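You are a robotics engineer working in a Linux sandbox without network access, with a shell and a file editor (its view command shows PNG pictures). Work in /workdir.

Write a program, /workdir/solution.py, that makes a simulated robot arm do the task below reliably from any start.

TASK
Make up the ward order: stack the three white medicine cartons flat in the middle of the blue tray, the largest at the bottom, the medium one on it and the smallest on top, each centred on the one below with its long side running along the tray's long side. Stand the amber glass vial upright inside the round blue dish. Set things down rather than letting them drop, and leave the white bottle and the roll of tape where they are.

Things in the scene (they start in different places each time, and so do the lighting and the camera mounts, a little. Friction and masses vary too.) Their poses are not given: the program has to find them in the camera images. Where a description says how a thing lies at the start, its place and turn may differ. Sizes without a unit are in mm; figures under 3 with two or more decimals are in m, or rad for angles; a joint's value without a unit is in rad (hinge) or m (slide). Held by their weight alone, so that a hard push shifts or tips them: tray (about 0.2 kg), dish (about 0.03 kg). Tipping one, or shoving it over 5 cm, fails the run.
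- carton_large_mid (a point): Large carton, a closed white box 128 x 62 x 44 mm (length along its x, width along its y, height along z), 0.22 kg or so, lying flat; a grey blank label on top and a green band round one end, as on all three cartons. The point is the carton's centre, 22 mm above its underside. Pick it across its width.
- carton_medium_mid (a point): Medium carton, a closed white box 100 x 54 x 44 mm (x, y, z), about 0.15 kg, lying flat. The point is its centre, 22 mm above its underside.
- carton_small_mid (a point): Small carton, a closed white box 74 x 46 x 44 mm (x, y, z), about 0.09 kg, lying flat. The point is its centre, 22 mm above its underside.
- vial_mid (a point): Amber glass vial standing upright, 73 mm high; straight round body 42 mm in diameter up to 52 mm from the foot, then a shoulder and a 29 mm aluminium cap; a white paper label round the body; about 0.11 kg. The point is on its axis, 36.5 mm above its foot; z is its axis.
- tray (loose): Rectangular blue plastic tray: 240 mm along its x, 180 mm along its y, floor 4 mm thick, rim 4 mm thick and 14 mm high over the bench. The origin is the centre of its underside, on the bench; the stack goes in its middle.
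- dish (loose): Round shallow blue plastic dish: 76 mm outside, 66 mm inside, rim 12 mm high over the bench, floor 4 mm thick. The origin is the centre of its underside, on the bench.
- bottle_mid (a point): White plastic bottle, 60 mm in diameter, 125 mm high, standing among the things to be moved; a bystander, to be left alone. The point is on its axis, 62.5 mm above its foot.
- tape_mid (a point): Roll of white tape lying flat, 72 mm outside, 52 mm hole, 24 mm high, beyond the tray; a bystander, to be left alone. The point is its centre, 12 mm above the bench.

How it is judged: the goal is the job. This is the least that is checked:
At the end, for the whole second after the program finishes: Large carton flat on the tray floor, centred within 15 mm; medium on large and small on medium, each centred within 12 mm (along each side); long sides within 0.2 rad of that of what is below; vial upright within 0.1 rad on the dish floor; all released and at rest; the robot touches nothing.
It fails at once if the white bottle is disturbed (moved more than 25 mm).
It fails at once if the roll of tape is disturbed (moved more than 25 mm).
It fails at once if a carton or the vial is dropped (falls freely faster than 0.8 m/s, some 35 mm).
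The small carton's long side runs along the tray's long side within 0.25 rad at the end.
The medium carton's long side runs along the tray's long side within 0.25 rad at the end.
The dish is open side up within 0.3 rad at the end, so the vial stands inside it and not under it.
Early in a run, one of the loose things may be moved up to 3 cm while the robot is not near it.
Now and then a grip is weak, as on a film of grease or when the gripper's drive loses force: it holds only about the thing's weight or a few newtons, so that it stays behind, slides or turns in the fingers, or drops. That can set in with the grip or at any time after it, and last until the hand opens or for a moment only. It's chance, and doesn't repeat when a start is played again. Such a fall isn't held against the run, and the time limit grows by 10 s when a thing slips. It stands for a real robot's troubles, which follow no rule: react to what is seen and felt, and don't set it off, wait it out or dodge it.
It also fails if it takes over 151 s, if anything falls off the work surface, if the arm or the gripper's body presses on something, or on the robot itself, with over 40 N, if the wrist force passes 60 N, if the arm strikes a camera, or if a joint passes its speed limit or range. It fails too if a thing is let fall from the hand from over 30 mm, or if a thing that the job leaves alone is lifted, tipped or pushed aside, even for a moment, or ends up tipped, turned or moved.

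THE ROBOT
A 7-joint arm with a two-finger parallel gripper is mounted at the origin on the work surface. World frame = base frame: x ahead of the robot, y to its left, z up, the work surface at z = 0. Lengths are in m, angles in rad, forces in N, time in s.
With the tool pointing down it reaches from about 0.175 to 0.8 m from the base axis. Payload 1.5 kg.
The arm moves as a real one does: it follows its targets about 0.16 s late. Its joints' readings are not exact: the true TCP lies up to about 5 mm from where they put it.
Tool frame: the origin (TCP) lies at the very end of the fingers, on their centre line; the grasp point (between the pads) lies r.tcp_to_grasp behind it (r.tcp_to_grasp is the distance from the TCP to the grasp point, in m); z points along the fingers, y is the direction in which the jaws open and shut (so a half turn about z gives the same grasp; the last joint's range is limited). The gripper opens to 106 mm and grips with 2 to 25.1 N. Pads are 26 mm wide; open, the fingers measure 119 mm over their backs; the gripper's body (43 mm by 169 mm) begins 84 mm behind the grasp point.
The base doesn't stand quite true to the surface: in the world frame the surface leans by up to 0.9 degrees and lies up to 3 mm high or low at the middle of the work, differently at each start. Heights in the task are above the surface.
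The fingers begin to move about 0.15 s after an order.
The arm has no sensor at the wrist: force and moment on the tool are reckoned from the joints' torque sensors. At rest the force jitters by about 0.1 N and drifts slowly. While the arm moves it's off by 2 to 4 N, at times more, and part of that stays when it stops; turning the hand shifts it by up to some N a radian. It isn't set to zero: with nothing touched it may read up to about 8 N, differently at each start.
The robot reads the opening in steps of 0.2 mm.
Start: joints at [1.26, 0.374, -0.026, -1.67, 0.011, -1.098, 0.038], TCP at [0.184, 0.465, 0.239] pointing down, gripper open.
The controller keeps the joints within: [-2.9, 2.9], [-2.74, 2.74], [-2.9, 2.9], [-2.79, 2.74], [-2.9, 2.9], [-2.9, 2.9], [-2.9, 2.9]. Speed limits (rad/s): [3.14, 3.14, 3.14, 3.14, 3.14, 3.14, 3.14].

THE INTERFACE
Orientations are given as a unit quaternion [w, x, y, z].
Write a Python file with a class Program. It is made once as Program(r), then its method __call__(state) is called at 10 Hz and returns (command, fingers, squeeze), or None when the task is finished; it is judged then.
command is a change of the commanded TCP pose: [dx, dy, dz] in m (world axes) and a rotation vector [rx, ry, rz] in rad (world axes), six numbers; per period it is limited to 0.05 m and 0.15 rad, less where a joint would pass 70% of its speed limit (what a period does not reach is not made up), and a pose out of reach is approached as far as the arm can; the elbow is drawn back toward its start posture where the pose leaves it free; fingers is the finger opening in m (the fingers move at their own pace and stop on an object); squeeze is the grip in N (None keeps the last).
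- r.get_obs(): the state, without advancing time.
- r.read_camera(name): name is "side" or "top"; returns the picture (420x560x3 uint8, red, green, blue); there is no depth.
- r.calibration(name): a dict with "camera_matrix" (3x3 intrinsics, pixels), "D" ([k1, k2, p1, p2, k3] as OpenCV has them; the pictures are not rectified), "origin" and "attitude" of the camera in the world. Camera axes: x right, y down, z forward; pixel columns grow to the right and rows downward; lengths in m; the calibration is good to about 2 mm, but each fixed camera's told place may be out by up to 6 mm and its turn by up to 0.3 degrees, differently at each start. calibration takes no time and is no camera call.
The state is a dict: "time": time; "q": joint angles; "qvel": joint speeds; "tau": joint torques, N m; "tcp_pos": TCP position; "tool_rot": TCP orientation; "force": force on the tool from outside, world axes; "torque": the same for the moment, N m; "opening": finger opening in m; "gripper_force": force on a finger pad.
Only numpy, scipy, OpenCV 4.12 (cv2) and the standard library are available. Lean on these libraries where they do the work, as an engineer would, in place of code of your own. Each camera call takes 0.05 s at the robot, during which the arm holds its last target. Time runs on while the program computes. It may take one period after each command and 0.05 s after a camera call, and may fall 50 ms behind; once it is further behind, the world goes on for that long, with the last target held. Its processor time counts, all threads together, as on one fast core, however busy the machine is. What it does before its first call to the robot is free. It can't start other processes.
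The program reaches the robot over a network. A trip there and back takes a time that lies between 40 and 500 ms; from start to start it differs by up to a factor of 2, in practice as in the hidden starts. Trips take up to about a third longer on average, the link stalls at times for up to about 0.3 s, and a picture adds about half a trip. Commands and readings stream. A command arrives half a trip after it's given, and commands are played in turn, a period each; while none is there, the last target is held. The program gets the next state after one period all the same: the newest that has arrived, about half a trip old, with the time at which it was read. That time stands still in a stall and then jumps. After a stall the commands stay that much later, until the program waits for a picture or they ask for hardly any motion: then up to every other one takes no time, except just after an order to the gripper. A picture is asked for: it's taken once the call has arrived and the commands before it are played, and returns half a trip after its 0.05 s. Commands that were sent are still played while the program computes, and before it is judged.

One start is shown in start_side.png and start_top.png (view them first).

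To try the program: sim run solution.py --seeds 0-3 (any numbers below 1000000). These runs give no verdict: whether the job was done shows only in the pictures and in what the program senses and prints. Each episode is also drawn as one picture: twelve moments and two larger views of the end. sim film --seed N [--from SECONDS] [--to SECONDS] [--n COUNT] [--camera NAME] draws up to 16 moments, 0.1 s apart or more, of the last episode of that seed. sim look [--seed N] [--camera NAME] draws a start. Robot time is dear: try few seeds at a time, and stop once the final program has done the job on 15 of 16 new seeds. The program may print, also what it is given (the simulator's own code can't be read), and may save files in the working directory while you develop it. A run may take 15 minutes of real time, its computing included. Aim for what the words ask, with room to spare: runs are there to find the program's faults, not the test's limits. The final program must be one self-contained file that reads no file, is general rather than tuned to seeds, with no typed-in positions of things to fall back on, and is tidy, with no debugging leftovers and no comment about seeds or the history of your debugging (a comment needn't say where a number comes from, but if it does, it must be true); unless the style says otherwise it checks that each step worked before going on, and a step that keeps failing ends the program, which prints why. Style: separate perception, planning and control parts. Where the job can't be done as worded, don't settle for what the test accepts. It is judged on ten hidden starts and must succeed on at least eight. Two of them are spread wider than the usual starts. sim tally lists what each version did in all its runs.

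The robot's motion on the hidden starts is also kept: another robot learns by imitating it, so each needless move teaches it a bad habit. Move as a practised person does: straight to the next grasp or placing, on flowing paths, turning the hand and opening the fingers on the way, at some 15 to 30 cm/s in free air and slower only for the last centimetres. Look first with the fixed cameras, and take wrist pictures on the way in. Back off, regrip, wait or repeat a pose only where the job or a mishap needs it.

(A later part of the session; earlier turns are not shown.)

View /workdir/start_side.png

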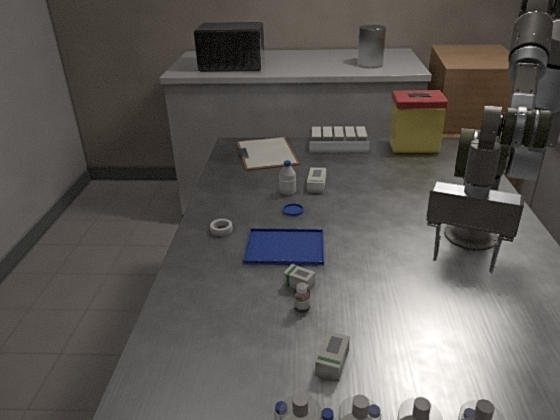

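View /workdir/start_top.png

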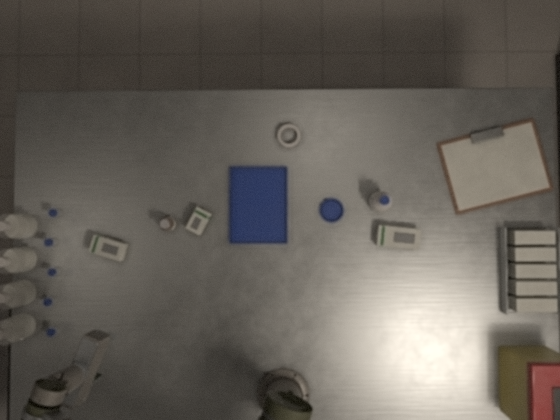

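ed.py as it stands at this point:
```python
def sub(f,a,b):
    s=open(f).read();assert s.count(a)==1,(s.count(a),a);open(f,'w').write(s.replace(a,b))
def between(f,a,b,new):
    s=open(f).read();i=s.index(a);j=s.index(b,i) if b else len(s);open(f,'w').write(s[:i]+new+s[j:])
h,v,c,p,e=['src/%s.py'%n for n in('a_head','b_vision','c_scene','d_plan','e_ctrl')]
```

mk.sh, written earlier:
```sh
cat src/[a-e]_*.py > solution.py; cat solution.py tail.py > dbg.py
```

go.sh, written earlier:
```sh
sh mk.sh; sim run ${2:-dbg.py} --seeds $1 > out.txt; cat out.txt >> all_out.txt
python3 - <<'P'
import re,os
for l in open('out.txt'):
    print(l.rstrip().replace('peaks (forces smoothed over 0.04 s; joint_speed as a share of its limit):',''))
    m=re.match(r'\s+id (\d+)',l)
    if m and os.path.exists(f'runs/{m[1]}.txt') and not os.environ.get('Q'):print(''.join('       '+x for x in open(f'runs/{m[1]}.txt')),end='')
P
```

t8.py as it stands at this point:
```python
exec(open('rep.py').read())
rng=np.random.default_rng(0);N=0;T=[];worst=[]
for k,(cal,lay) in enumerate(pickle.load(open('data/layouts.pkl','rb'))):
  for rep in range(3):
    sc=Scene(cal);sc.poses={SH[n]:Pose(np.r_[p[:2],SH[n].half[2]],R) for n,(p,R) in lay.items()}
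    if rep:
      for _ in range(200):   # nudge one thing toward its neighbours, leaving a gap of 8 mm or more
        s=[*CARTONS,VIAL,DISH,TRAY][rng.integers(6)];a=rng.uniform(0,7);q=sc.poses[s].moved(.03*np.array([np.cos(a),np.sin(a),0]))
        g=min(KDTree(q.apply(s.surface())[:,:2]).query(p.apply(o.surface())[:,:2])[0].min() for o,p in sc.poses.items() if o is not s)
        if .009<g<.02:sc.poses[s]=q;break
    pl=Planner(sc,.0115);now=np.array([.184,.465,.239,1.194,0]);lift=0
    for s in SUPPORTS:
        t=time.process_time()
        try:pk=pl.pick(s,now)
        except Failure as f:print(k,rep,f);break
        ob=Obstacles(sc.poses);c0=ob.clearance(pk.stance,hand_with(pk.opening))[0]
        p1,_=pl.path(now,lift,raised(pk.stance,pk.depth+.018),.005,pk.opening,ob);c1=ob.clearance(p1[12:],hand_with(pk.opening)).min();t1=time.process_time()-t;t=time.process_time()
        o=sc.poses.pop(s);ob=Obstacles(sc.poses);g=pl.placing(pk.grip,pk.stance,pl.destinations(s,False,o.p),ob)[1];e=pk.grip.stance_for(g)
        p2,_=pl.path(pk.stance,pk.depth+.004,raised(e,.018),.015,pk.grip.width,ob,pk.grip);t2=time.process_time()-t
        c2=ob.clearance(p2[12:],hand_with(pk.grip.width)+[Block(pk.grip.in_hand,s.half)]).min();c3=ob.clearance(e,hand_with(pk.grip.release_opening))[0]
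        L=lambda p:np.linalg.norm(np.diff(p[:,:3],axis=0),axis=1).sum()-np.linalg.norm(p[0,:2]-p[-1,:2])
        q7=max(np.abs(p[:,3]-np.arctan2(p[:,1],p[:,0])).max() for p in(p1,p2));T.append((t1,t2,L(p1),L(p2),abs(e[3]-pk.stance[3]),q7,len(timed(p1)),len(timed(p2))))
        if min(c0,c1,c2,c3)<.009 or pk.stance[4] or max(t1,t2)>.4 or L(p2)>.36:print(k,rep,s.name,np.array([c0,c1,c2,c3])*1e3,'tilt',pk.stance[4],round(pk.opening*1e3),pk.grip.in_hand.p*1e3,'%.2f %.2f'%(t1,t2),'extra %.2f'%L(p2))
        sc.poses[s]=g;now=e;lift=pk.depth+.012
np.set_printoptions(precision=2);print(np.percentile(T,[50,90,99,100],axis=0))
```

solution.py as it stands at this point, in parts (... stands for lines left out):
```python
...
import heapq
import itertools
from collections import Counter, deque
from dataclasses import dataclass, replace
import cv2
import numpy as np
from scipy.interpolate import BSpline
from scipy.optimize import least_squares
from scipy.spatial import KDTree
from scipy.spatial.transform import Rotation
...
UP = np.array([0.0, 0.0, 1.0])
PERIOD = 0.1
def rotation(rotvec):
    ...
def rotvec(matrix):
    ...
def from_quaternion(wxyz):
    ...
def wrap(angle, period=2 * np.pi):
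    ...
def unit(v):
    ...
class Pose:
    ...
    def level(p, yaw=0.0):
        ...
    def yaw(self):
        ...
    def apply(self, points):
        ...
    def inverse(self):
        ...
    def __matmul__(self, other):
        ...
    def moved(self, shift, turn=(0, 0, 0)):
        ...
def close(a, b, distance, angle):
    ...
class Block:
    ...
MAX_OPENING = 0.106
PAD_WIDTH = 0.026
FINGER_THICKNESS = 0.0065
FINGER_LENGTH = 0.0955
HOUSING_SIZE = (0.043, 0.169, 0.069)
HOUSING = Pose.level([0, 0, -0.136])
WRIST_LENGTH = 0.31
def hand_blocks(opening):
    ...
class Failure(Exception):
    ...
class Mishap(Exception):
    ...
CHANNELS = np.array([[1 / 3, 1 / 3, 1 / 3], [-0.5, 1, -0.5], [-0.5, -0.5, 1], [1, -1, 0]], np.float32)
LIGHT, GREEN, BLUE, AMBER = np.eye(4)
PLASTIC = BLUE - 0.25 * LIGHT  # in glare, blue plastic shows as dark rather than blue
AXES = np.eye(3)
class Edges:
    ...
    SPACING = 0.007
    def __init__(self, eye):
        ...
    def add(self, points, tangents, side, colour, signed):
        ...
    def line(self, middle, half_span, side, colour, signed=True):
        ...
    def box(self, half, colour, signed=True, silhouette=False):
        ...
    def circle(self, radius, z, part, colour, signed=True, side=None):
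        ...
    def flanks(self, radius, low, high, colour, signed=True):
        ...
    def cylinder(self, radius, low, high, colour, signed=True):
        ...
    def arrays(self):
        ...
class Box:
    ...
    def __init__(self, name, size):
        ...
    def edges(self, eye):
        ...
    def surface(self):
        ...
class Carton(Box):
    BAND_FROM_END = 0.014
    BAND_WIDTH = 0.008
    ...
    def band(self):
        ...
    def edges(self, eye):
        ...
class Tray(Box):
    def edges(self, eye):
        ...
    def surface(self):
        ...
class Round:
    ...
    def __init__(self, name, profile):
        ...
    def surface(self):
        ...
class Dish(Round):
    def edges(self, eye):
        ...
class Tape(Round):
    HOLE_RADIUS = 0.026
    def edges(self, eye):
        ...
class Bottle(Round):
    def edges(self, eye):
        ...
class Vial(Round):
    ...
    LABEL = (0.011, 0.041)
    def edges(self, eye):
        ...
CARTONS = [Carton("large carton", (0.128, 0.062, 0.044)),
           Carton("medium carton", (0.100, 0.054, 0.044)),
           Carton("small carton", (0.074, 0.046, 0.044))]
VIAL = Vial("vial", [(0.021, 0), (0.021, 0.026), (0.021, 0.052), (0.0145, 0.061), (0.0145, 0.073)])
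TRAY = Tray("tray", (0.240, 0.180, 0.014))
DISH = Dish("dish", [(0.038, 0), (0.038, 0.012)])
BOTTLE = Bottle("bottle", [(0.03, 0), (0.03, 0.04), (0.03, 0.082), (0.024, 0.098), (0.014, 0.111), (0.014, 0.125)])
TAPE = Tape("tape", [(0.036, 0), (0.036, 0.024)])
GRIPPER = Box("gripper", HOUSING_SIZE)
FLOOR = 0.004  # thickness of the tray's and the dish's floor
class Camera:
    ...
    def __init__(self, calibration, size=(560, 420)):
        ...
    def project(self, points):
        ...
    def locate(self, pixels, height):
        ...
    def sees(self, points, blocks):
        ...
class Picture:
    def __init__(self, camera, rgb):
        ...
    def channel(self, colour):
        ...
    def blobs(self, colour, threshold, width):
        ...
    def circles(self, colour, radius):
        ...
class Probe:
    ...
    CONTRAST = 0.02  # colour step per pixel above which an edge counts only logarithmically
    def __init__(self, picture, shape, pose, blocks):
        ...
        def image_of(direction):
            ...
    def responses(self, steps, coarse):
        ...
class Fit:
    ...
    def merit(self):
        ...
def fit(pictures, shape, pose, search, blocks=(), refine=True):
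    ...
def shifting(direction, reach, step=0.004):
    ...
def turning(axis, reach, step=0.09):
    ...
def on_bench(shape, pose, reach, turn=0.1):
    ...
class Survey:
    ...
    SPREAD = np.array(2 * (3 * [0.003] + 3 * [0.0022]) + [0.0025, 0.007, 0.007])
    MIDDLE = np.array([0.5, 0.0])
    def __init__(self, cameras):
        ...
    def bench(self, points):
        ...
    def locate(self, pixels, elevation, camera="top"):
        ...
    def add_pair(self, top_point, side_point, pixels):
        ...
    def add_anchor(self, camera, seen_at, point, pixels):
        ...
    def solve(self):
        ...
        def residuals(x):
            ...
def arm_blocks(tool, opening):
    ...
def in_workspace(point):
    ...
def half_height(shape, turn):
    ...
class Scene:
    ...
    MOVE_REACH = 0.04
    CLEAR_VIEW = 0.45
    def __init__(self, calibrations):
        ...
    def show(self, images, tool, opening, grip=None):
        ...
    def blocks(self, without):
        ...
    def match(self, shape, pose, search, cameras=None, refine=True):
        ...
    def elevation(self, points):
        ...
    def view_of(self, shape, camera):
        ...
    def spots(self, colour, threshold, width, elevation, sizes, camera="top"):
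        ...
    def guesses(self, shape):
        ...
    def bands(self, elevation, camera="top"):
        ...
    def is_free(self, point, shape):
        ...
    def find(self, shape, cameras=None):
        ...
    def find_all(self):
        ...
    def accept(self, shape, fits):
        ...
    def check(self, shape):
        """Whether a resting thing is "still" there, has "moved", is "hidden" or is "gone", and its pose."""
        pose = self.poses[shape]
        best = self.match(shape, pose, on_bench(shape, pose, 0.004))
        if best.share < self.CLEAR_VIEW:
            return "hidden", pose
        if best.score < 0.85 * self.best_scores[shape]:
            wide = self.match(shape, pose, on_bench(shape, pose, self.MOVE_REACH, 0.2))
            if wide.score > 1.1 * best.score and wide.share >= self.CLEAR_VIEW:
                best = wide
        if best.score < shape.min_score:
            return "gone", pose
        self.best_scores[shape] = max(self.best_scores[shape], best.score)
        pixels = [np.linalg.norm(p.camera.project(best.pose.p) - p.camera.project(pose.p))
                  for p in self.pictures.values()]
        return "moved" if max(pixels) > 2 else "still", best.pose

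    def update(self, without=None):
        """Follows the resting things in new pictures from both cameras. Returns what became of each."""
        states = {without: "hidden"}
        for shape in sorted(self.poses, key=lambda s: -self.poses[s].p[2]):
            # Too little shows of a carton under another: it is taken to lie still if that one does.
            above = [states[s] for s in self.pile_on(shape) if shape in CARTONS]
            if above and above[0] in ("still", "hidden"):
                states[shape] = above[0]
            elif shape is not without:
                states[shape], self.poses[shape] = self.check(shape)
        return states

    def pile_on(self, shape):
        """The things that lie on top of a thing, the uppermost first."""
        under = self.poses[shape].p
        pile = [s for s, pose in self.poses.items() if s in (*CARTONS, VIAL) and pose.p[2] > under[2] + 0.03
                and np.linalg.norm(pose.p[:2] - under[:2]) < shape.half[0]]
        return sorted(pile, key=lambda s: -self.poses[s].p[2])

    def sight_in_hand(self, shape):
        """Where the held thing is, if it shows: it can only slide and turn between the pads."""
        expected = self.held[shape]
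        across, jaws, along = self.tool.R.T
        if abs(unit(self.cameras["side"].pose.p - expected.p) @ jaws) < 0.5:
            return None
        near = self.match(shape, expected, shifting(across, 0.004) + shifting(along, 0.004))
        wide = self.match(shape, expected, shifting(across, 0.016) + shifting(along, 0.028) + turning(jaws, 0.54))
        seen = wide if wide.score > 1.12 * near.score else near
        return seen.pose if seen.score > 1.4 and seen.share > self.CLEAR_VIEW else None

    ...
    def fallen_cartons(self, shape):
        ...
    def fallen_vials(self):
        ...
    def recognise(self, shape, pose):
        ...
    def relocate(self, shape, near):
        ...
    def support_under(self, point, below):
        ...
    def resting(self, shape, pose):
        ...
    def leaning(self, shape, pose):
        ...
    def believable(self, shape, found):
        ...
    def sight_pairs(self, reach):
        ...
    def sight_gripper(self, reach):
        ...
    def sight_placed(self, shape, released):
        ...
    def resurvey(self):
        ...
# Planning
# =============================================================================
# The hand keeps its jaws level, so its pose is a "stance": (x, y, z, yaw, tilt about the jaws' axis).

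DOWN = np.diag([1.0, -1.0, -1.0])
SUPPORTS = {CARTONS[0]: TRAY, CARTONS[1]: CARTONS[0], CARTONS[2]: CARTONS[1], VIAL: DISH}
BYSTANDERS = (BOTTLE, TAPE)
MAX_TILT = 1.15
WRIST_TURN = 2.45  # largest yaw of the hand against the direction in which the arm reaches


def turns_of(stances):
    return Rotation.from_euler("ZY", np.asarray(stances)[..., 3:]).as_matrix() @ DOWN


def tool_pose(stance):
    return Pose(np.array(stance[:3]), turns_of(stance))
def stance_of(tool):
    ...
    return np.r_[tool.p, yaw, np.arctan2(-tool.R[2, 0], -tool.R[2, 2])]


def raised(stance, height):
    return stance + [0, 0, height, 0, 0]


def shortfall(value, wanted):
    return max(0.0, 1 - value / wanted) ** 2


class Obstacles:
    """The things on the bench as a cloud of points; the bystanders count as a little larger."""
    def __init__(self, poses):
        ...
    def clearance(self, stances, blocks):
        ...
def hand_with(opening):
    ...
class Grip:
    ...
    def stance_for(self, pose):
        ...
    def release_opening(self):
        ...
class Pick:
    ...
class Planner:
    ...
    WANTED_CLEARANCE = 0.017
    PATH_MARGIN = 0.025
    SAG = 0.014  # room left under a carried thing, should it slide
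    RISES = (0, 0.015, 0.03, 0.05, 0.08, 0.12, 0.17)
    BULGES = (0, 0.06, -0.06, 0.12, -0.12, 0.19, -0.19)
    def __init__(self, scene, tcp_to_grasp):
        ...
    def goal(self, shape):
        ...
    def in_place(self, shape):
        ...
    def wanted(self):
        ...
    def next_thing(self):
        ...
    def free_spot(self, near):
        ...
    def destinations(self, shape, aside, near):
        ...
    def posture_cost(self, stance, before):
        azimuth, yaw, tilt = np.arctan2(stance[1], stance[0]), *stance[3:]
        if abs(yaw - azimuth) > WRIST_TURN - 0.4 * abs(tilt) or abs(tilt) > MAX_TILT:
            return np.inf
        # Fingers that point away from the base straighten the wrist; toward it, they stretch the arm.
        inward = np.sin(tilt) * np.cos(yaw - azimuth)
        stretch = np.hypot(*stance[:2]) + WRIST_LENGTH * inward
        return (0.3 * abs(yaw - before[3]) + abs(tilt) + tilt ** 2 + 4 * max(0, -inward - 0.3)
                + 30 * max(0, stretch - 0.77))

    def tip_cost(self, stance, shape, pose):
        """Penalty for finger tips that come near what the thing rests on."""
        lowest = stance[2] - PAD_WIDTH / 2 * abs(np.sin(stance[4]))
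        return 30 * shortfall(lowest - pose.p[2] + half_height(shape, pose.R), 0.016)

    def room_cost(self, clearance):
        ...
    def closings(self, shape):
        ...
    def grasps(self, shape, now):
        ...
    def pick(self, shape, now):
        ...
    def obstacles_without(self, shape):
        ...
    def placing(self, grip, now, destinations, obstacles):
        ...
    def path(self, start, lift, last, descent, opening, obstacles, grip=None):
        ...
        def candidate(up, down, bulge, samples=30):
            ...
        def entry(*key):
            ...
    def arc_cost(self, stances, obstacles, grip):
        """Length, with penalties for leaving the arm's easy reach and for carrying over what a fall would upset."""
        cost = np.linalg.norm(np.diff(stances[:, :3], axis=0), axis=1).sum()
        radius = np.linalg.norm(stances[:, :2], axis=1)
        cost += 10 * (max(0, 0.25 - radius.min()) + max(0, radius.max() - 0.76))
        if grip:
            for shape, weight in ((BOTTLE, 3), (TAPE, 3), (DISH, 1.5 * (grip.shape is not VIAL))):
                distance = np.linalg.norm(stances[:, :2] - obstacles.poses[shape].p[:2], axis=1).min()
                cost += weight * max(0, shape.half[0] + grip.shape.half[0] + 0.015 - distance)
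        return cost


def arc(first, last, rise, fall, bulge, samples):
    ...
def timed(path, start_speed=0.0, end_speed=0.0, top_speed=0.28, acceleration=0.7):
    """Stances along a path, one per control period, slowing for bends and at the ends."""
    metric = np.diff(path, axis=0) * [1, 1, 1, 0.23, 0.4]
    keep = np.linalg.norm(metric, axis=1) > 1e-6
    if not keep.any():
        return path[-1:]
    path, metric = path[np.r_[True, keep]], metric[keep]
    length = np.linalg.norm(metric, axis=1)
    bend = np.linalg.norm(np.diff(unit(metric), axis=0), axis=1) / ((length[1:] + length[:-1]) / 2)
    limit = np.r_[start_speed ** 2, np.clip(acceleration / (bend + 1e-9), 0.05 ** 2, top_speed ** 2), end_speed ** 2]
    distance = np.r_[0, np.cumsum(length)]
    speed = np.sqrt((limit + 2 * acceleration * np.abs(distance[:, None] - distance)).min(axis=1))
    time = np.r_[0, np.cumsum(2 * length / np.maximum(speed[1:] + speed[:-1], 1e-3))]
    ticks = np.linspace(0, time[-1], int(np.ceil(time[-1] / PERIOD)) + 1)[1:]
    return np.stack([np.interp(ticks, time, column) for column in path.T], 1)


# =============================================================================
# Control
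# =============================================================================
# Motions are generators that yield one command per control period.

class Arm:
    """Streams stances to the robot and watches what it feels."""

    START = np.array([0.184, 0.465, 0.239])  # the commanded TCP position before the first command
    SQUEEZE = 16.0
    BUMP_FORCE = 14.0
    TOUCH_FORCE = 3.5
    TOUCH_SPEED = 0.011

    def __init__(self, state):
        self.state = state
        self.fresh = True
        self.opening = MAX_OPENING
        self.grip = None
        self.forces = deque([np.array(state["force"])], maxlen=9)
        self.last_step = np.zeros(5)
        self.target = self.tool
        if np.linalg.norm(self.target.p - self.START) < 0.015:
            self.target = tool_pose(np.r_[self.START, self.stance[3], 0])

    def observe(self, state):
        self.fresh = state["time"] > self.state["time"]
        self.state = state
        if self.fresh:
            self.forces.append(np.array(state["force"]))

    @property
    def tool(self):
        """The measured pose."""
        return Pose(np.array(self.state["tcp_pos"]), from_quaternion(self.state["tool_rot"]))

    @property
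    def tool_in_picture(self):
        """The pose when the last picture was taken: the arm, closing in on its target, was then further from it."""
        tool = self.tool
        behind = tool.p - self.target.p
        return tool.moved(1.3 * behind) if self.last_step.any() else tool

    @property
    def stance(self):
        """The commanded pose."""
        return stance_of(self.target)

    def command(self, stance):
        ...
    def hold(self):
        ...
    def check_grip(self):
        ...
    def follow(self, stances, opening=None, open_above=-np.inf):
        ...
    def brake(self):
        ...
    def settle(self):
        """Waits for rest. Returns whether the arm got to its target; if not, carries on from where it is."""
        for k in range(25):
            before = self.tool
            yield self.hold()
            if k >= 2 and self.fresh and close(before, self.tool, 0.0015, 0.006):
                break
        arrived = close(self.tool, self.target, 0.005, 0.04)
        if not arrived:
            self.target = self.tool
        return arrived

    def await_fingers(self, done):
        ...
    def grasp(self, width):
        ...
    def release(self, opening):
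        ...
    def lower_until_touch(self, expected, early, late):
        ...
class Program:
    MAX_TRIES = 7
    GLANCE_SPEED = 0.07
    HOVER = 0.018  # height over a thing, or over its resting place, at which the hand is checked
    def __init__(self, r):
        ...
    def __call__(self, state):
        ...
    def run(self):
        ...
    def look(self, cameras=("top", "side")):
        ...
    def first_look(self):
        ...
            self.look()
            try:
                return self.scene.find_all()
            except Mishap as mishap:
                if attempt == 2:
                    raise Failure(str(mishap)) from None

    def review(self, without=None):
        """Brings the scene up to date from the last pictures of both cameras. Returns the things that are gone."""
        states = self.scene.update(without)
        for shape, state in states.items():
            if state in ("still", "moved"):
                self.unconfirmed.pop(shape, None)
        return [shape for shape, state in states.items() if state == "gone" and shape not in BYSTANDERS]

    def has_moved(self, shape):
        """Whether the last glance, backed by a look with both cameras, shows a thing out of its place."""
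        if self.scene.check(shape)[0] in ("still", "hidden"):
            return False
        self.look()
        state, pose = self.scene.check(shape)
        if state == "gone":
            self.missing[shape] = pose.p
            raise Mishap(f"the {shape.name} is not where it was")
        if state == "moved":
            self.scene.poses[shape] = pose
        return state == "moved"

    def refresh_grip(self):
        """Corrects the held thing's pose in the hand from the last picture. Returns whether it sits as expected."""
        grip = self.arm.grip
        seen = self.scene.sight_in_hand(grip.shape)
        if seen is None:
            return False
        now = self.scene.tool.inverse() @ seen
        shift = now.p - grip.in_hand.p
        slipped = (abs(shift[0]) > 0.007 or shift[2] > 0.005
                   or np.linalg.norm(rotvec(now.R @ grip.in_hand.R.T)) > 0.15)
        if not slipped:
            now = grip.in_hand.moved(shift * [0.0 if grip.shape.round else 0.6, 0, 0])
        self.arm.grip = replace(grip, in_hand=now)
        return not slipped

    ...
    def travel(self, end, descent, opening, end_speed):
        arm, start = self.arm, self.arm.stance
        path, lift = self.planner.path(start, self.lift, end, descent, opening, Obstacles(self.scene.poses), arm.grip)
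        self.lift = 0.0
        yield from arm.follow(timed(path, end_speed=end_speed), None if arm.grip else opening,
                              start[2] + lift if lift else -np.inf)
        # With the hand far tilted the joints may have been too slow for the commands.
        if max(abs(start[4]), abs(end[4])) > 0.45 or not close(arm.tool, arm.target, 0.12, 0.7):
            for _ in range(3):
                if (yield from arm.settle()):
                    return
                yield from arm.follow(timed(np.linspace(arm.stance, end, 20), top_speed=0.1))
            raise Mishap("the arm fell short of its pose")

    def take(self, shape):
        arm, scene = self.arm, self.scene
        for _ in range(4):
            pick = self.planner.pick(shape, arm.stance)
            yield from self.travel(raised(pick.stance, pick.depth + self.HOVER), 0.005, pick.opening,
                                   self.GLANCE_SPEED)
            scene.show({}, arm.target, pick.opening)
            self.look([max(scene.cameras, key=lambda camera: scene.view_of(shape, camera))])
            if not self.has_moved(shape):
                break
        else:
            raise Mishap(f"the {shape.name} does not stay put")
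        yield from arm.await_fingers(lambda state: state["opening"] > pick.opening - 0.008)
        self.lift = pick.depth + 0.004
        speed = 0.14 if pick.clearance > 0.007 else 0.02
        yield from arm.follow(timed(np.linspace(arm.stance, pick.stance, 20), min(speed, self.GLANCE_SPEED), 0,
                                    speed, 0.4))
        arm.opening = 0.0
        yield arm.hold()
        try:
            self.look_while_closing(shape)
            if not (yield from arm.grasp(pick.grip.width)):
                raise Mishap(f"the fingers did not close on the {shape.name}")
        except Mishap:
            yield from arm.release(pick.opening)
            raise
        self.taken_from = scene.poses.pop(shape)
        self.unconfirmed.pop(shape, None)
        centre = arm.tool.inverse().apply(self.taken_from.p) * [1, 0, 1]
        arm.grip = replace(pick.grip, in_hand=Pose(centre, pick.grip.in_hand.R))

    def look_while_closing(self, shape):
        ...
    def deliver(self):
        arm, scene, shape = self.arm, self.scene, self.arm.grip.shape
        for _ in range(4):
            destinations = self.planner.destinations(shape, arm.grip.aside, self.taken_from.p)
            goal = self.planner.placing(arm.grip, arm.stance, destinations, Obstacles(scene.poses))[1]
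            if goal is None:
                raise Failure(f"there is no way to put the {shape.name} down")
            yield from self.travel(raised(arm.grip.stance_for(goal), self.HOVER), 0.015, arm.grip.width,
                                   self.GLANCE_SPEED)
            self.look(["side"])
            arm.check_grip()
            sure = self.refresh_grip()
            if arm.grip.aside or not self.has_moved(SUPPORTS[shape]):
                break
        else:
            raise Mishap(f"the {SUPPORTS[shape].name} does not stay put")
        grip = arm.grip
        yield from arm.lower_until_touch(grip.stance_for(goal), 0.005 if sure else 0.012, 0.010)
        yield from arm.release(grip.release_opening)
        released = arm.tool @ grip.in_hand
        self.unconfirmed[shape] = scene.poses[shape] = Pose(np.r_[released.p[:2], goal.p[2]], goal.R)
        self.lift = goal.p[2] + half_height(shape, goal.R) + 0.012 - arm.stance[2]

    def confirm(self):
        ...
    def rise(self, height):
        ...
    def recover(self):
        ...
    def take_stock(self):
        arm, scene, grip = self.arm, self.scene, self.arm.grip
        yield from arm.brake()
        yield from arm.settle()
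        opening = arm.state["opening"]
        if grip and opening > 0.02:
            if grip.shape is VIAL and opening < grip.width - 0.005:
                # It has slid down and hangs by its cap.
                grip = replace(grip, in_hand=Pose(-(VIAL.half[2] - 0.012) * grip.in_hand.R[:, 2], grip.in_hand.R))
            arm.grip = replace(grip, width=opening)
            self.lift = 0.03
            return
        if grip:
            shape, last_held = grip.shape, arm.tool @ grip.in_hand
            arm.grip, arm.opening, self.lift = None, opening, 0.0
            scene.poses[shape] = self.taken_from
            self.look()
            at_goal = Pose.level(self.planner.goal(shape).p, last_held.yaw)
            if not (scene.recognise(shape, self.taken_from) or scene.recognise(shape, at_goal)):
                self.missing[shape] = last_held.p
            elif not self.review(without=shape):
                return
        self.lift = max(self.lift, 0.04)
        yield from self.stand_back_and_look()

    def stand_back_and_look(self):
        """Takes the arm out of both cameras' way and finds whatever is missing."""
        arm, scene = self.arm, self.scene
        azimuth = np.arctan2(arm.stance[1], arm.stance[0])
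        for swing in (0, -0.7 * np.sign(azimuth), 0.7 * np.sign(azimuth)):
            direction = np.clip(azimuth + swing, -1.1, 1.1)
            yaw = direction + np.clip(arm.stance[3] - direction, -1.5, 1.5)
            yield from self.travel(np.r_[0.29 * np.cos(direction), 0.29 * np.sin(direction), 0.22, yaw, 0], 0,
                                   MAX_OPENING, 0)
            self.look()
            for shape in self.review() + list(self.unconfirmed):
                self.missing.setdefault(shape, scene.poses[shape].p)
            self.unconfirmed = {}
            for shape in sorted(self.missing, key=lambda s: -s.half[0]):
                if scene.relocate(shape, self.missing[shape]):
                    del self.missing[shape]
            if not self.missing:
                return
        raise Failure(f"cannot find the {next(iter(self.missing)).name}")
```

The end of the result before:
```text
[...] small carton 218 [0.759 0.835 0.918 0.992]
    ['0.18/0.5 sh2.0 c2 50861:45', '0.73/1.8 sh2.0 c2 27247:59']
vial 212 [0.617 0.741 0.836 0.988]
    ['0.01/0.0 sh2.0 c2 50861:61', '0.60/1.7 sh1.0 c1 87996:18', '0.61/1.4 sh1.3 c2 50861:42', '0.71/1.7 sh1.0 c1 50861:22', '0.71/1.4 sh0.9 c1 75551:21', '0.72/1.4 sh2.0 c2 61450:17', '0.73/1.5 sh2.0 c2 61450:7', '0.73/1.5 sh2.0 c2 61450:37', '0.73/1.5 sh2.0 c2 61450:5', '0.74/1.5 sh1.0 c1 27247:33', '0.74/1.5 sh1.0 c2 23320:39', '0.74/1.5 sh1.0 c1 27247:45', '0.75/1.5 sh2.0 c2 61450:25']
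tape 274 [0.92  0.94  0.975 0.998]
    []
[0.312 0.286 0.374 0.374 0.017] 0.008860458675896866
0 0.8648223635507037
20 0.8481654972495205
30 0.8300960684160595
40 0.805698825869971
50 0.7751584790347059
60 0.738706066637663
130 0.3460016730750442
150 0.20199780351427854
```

```bash
cd /workdir; python3 - <<'E'
from ed import *
sub(c,'''        if best.score < shape.min_score:
            return "gone", pose''','''        if best.score < shape.min_score * (1 + 0.15 * best.share):
            return "gone", pose''')
sub(c,'''            # Too little shows of a carton under another: it is taken to lie still if that one does.
            above = [states[s] for s in self.pile_on(shape) if shape in CARTONS]
''','''            # Too little shows of a thing under another: it is taken to lie still if that one does.
            above = [states[s] for s in self.pile_on(shape) if shape is not TRAY]
''')
sub(p,'MAX_TILT = 1.15\n','MAX_TILT = 1.15\nSHOULDER = np.array([0, 0, 0.286])\nEASY_REACH = 0.785  # of the wrist from the shoulder; further out the elbow has to move too fast\n')
sub(p,'def shortfall(','''def overreach(stances):
    """How far the wrist is taken beyond the arm's easy reach, or too close to its base, at worst."""
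    stances = np.atleast_2d(stances)
    wrist = stances[:, :3] - WRIST_LENGTH * turns_of(stances)[:, :, 2] - SHOULDER
    return max(0, np.linalg.norm(wrist, axis=1).max() - EASY_REACH, 0.25 - np.linalg.norm(wrist[:, :2], axis=1).min())


def shortfall(''')
between(p,'        # Fingers that point away','    def tip_cost','''        # Fingers that point away from the base straighten the wrist.
        outward = -np.sin(tilt) * np.cos(yaw - azimuth)
        return (0.3 * abs(yaw - before[3]) + abs(tilt) + tilt ** 2 + 4 * max(0, outward - 0.3)
                + 100 * overreach(raised(stance, 0.05)))

''')
between(p,'        radius = np.linalg.norm(stances','        if grip:\n            for shape, weight','        cost += 15 * overreach(stances)\n')
sub(p,'''        cost = np.linalg.norm(np.diff(stances[:, :3], axis=0), axis=1).sum()
        cost += 15 * overreach(stances)
''','''        cost = np.linalg.norm(np.diff(stances[:, :3], axis=0), axis=1).sum() + 15 * overreach(stances)
''')
between(e,'        # With the hand far tilted','    def take(','''
    def glance(self, camera):
        """Takes one picture on the way in, after making up for any commands that the joints were too slow for."""
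        arm, stance = self.arm, self.arm.stance
        for _ in range(4):
            self.look([camera])
            if arm.on_course:
                return
            if not (yield from arm.settle()):
                yield from arm.follow(timed(np.linspace(arm.stance, stance, 20), top_speed=0.1))
        raise Mishap("the arm fell short of its pose")

''')
sub(e,'self.look([max(scene.cameras, key=lambda camera: scene.view_of(shape, camera))])','yield from self.glance(max(scene.cameras, key=lambda camera: scene.view_of(shape, camera)))')
sub(e,'            self.look(["side"])\n','            yield from self.glance("side")\n')
sub(e,'''    @property
    def stance(self):''','''    @property
    def on_course(self):
        """Whether the hand is at its target, but for the lag of a slow descent."""
        behind = self.tool.p[2] - self.target.p[2]
        return close(self.tool, self.target.moved(np.clip(behind, 0, 0.016) * UP), 0.007, 0.05)

    @property
    def stance(self):''')
sub(e,'close(self.tool, self.target, 0.005, 0.04)','close(self.tool, self.target, 0.005, 0.035)')
sub(e,'''                raise Mishap(f"the fingers did not close on the {shape.name}")''','''                self.missing[shape] = scene.poses[shape].p
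                raise Mishap(f"the fingers did not close on the {shape.name}")''')
sub(e,'''        arm, scene, shape = self.arm, self.scene, self.arm.grip.shape
''','''        arm, scene, shape = self.arm, self.scene, self.arm.grip.shape
        if SUPPORTS[shape] in CARTONS and not self.planner.in_place(SUPPORTS[shape]):
            arm.grip = replace(arm.grip, aside=True)
''')
sub(e,'''            self.lift = 0.03
            return
''','''            self.lift = 0.03
            if not self.missing:
                return
''')
sub(e,'        if grip:\n            shape, last_held','        elif grip:\n            shape, last_held')
sub(e,'''            yield from self.travel(np.r_[0.29 * np.cos(direction), 0.29 * np.sin(direction), 0.22, yaw, 0], 0,
                                   MAX_OPENING, 0)
            self.look()
            for shape in self.review() + list(self.unconfirmed):
''','''            back = np.r_[0.29 * np.cos(direction), 0.29 * np.sin(direction), 0.22, yaw, 0]
            yield from self.travel(back, 0, arm.grip.width if arm.grip else MAX_OPENING, 0)
            self.look()
            for shape in self.review(("gone", "moved")) + list(self.unconfirmed):
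''')
sub(e,'def review(self, without=None):','def review(self, doubtful=("gone",), without=None):')
sub(e,'Returns the things that are gone."""','Returns the doubtful things."""')
sub(e,'if state == "gone" and shape not in BYSTANDERS]','if state in doubtful and shape not in BYSTANDERS]')
sub(e,'''            for shape in sorted(self.missing, key=lambda s: -s.half[0]):
''','''            for shape in sorted(self.missing, key=lambda s: -s.half[0]):
''')
sub('t8.py',"if min(c0,c1,c2,c3)<.009","if max(overreach(p1),overreach(p2))>.005:print(k,rep,'OVER',overreach(p1),overreach(p2))\n        if min(c0,c1,c2,c3)<.009")
E
sh mk.sh; python3 t8.py; python3 t6.py | sed 's/dish.*vial//' | awk '{print $1,$4,$5,$6,$7,$8,$9,$11,$12}' | head -52 | column -c 200;  sh go.sh 117,124 | sed "s/, 'lag'.*//"
```

```text
11 0 large carton [16.4 13.5 56.6 40. ] tilt -0.2 96 [ 6.4  0.  -3.1] 0.09 0.11 extra 0.36
14 0 medium carton [15.7 17.4 18.  17.8] tilt 0.2 88 [ 1.4  0.  -4.6] 0.14 0.02 extra 0.13
14 1 medium carton [13.5 13.5  4.2 19.7] tilt 0.0 88 [-16.    0.   -4.5] 0.33 0.02 extra 0.15
14 2 medium carton [ 6.   5.5  7.2 17.6] tilt 0.2 66 [-14.3   0.   -1.5] 0.42 0.03 extra 0.15
15 1 large carton [20.  28.4  8.8 40.2] tilt 0.0 106 [ 0.   0.  -4.5] 0.02 0.01 extra 0.09
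23 2 medium carton [22.  21.6  5.9 19.7] tilt 0.0 98 [ 0.   0.  -4.5] 0.10 0.02 extra 0.21
28 1 small carton [22.  21.6  6.1 19.7] tilt 0.0 90 [ 0.   0.  -4.5] 0.07 0.06 extra 0.26
29 0 medium carton [ 6.6 10.  18.  17.6] tilt 0.2 88 [-14.3   0.   -1.5] 0.26 0.03 extra 0.13
29 1 medium carton [ 6.  11.8 18.  19.7] tilt 0.0 66 [ 0.   0.  -4.5] 0.21 0.03 extra 0.13
29 2 medium carton [ 6.6 10.  18.  17.6] tilt 0.2 88 [-14.3   0.   -1.5] 0.19 0.02 extra 0.13
42 2 medium carton [22.  21.6  7.8 19.7] tilt 0.0 98 [ 0.   0.  -4.5] 0.04 0.09 extra 0.27
[[ 0.03  0.02  0.08  0.13  0.59  0.8  24.   26.  ]
 [ 0.06  0.08  0.09  0.17  1.46  1.57 35.   35.  ]
 [ 0.2   0.22  0.16  0.29  1.95  2.22 43.   42.  ]
 [ 0.42  0.31  0.21  0.36  2.19  2.29 45.   47.  ]]
seed 117: ran (37.78 s, 0.62 s of it while the program computed)
   {'wrist_N': 10.42, 'joint_speed': 0.3}
  printed:
    id 40881
       0.5 pick large carton [567.4 230.6  20.2] [36.1  0. ] 106 [ 0.   0.  -4.5] 0.01s
       4.3 check ['top', 'side'] vial moved [ -3.4 -18.9   0. ]
       7.0 inhand large carton (array([-1.9, -0. ,  0.3]), 0.0
       8.2 touch [ 0.6 -0.4  0.4] 10.1
       8.5 pick medium carton [ 574.8 -361.6   14.5] [ 8.6 11.5] 88 [-14.3   0.   -1.5] 0.12s
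       13.9   grip 0.0 88.0 z17
       16.1 inhand medium carton (array([ 2., -0.,  4.]), 0.0
       17.4 touch [ 0.5 -0.3  0.2] 9.7
       17.8 pick small carton [394.1 247.7  20.6] [-25.9   0. ] 90 [ 0.   0.  -4.5] 0.03s
       24.8 inhand small carton (array([ 0.4,  0. , -3.3]), 0.0
       25.9 touch [ 0.5 -0.4  1.7] 7.7
       26.1 pick vial [ 542.2 -287.9   24.4] [0. 0.] 86 [ 0.   0.  -9.5] 0.02s
       33.5 inhand vial (array([ 1. ,  0. , -1.8]), 0.0
       34.5 touch [1.1 0.2 1. ] 4.7
    The order is made up.
      end large carton [-0.9 -1.1  0. ] 2.0;  end medium carton [-0.5  0.3  0. ] -2.5;  end small carton [-0.1  0.3  0. ] -0.5;  end vial [-3.2  0.9  0. ] 0.0;
seed 124: ran (36.2 s, 0.55 s of it while the program computed)
   {'wrist_N': 15.51, 'joint_speed': 0.27}
  printed:
    id 23320
       0.2 pick large carton [480.1 417.7  18.1] [108.5   0. ] 106 [ 0.   0.  -4.5] 0.02s
       3.4 check ['top', 'side'] tray moved [19.3 -4.9  0. ]
       6.7 inhand large carton (array([-2.5, -0. ,  1.8]), 0.0
       8.1 touch [ 1.  -0.2 -1.8] 8.2
       8.3 pick medium carton [623.1 333.1  16.9] [54.8  0. ] 98 [ 0.   0.  -4.5] 0.02s
       11.8   grip 11.0 54.0 z17
       14.6 inhand medium carton (array([0.3, 0. , 3. ]), 0.0
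       15.9 touch [ 0.7 -0.2 -0.9] 13.2
       16.2 pick small carton [ 390.3 -356.    15.6] [-63.2   0. ] 90 [ 0.   0.  -4.5] 0.03s
       22.8 inhand small carton (array([ 1.3, -0. ,  1.7]), 0.0
       24.2 touch [ 0.1 -0.2 -0.2] 10.3
       24.6 pick vial [ 601.4 -345.3   24. ] [30.  0.] 86 [ 0.   0.  -9.5] 0.02s
       27.0 check ['side'] vial hidden [0. 0. 0.]
       31.9 inhand vial None
       33.5 touch [ 1.5 -0.3  1.5] 10.3
    The order is made up.
      end large carton [ 1.9  4.1 -0. ] 0.2;  end medium carton [ 1.1 -0.9  0. ] -0.1;  end small carton [-0.2  0.1  0. ] 2.8;  end vial [-1.4 -1.9  0. ] 15.0;
seed 117 drawn, picture: /workdir/pics/film_74_117.png
seed 124 drawn, picture: /workdir/pics/film_74_124.png
2 run
bash: column: command not found
```

```bash
cd /workdir; python3 - <<'E'
from ed import *
sub(p,'EASY_REACH = 0.785','EASY_REACH = 0.795')
between(e,'    def has_moved','    def refresh_grip','''    def has_moved(self, shape, neighbours=(), look_again=("moved", "gone")):
        """Whether the last glance, backed by a look with both cameras, shows a thing or a neighbour displaced."""
        scene = self.scene
        suspects = [s for s in neighbours if scene.check(s)[0] == "moved"]
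        if not suspects and scene.check(shape)[0] not in look_again:
            return False
        self.look()
        checks = {s: scene.check(s) for s in (shape, *suspects)}
        if checks[shape][0] == "gone":
            self.missing[shape] = scene.poses[shape].p
            raise Mishap(f"the {shape.name} is not where it was")
        moved = {s: pose for s, (state, pose) in checks.items() if state == "moved"}
        scene.poses.update(moved)
        return bool(moved)

''')
sub(e,'            if not self.has_moved(shape):\n','            if not self.has_moved(shape, scene.neighbours(shape), ("moved", "gone", "hidden")):\n')
sub(c,'    def sight_in_hand','''    def neighbours(self, shape):
        """The things that stand free on the bench within a hand's reach of a thing."""
        centre = self.poses[shape].p
        return [s for s, pose in self.poses.items() if s not in (shape, BOTTLE, TAPE) and self.elevation(pose.p) < 0.05
                and not self.pile_on(s) and np.linalg.norm(pose.p - centre) < s.half[0] + 0.11]

    def sight_in_hand''')
E
WHEN="(13,24)" sh go.sh 200-203 dbgdrop.py | sed "s/, 'lag'.*//" | grep -v '  grip'
```

```text
seed 200: stopped at 21.02 s: the force at the wrist passed 60 N (21.02 s, 0.7 s of it while the program computed)
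   {'wrist_N': 61.18, 'joint_speed': 0.37}
  printed:
    id 36558
    At 20.7 s the small carton slipped.
seed 201: ran (64.59 s, 3.94 s of it while the program computed)
   {'wrist_N': 17.67, 'joint_speed': 0.42}
  printed:
    id 75008
       0.3 pick large carton [484.  340.9  18. ] [-3.4  0. ] 106 [ 0.   0.  -4.5] 0.01s
       4.1 check ['top', 'side'] medium carton moved [-20.3   7.1   0. ]
       5.7 DROP
       9.9 check ['top', 'side'] large carton gone [0. 0. 0.]
       9.9 relocate large carton True [481.3  84.6  29.8] up [   0. -100.    0.] 1.12s
       9.9 pick large carton [472.4  84.4  40.4] [ 1.4 50.4] 88 [13.9 -0.  -0. ] 0.68s
       18.0 inhand large carton (array([ 1.7,  0. , -5.3]), 0.0
       19.1 touch [ 1.8 -1.2  2.4] 10.5
       19.5 pick large carton [454.3 214.1  64.9] [45. 63.] 106 [-1.   0.   5.9] 0.88s
       29.4 inhand large carton (array([0. , 0. , 3.4]), 0.0
       30.3 touch [ 2.7 -0.8  3.7] 14.7
       30.7 pick medium carton [403.7 518.2  18.4] [72.7  0. ] 98 [ 0.   0.  -4.5] 0.02s
       36.6 DROP
       40.5 check ['top', 'side'] medium carton gone [0. 0. 0.]
       40.5 relocate medium carton True [410.3 287.6  21.1] up [ -0.  -0. 100.] 1.19s
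       40.5 pick medium carton [410.3 287.6  16.6] [40.8  0. ] 98 [ 0.   0.  -4.5] 0.01s
       47.1 inhand medium carton (array([ 1. , -0. , -2.3]), 0.0
       48.5 touch [ 0.5 -0.3 -0.8] 10.9
       49.0 pick small carton [ 503.7 -478.1   12.6] [-64.5   0. ] 90 [ 0.   0.  -4.5] 0.03s
       54.9 DROP
       58.7 check ['top', 'side'] vial moved [ 5.7 -8.7  0. ]
       58.7 check ['top', 'side'] small carton gone [0. 0. 0.]
       58.7 relocate small carton False [ 503.3 -479.2   17.2] up [  0.   0. 100.] 0.02s
       58.7 relocate vial True [ 577.8 -271.1   32.5] up [  0.   0. 100.] 0.62s
       60.8 check ['top', 'side'] small carton gone [0. 0. 0.]
       60.8 relocate small carton False [ 503.3 -479.2   17.2] up [  0.   0. 100.] 0.01s
       63.2 check ['top', 'side'] small carton gone [0. 0. 0.]
       63.2 relocate small carton False [ 503.3 -479.2   17.2] up [  0.   0. 100.] 0.01s
    At 6.9 s the large carton slipped.
    At 37.3 s the medium carton slipped.
    At 55.6 s the small carton slipped.
    Stopped: cannot find the small carton.
      end large carton [-1.   4.4 -0. ] -1.0;  end medium carton [1.3 1.3 0. ] 0.3;  end small carton [  13.2 -430.2  -93.9] -66.9;  end vial [ -57.4 -482.4   -6.1] -2.4;
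seed 202: stopped at 11.09 s: the force at the wrist passed 60 N (11.09 s, 1.46 s of it while the program computed)
   {'wrist_N': 60.84, 'joint_speed': 0.24}
  printed:
    id 15237
    At 10.9 s the large carton slipped.
seed 203: ran (70.74 s, 8.81 s of it while the program computed)
   {'wrist_N': 29.55, 'joint_speed': 0.34}
  printed:
    id 89437
       0.3 pick large carton [667.9 179.2  19.7] [51.3  0. ] 106 [ 0.   0.  -4.5] 0.01s
       3.4 check ['side'] large carton moved [-14.8  12.    0. ]
       3.9 check ['top', 'side'] large carton moved [-14.6  12.    0. ]
       3.9 pick large carton [653.3 191.2  19.7] [50.3  0. ] 106 [ 0.   0.  -4.5] 0.01s
       7.8 DROP
       8.3 inhand large carton (array([-9.4, -0. , 29.9]), 9.9
       8.3 touch [-12.6  -1.6  -0.9] 31.1
       8.8 pick medium carton [ 418.3 -317.1   19.4] [-37.3   0. ] 98 [ 0.   0.  -4.5] 0.01s
       13.5 DROP
       17.5 check ['top', 'side'] medium carton gone [0. 0. 0.]
       17.5 relocate medium carton True [ 487.5 -130.8   31.9] up [   0. -100.   -0.] 0.83s
       17.5 pick medium carton [ 482.7 -130.2   28.5] [-7.6 25.2] 56 [ 3.   0.  -5.2] 0.60s
       29.0 relocate medium carton True [433.4   2.5  54.2] up [100.   0.   0.] 0.74s
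       29.0 pick medium carton [431.1   2.5  67. ] [-0. 63.] 80 [12.4  0.   3.8] 0.83s
       33.3 check ['top', 'side'] large carton hidden [0. 0. 0.]
       37.4 relocate medium carton True [423.3 -46.3  54.4] up [100.  -0.  -0.] 1.29s
       37.4 pick medium carton [412.5 -43.9  51. ] [-12.1 -25.2] 98 [11.5 -0.   1.6] 1.16s
       45.5 check ['top', 'side'] medium carton moved [45.  -9.1  0. ]
       45.5 relocate medium carton True [426.3 -40.9  49.3] up [ 98.5 -16.9   2. ] 0.70s
       45.5 pick medium carton [415.4 -38.7  45.9] [-11.1 -25.2] 98 [11.5  0.   1.6] 0.73s
       48.3 check ['side'] medium carton moved [ 39.3 -32.    0. ]
       53.3 relocate medium carton True [434.2   2.4  54.2] up [100.   0.   0.] 0.76s
       53.3 pick medium carton [423.1   2.3  50.8] [  0.3 -25.2] 88 [11.5  0.   1.6] 0.95s
       60.6 relocate medium carton True [590.9 -62.8  48.4] up [100.   -2.   -1.6] 1.01s
       60.6 pick medium carton [587.9 -63.2  45. ] [  6.9 -25.2] 98 [ 4.3  0.  -1.8] 0.93s
       68.8 check ['top', 'side'] medium carton moved [-34.4 -25.3   0. ]
       68.8 relocate medium carton True [ 486.4 -127.4   32.5] up [   0. -100.   -0.] 0.69s
    At 14.2 s the medium carton slipped.
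    At 25.9 s the fingers did not close on the medium carton.
    At 34.0 s the fingers did not close on the medium carton.
    At 42.6 s the fingers did not close on the medium carton.
    At 50.5 s the fingers did not close on the medium carton.
    At 57.8 s the fingers did not close on the medium carton.
    At 65.6 s the fingers did not close on the medium carton.
    Stopped: there is no way to take the large carton.
      end large carton [11.6 -3.8 -0. ] -12.3;  end medium carton [ 10.2  62.6 -38.8] -3.8;  end small carton [-108.2  167.7  -51.6] -6.6;  end vial [-157.3  -66.4   -3.4] 9.2;
seed 200 drawn, picture: /workdir/pics/film_78_200.png
seed 201 drawn, picture: /workdir/pics/film_78_201.png
seed 202 drawn, picture: /workdir/pics/film_78_202.png
seed 203 drawn, picture: /workdir/pics/film_78_203.png
4 run
```

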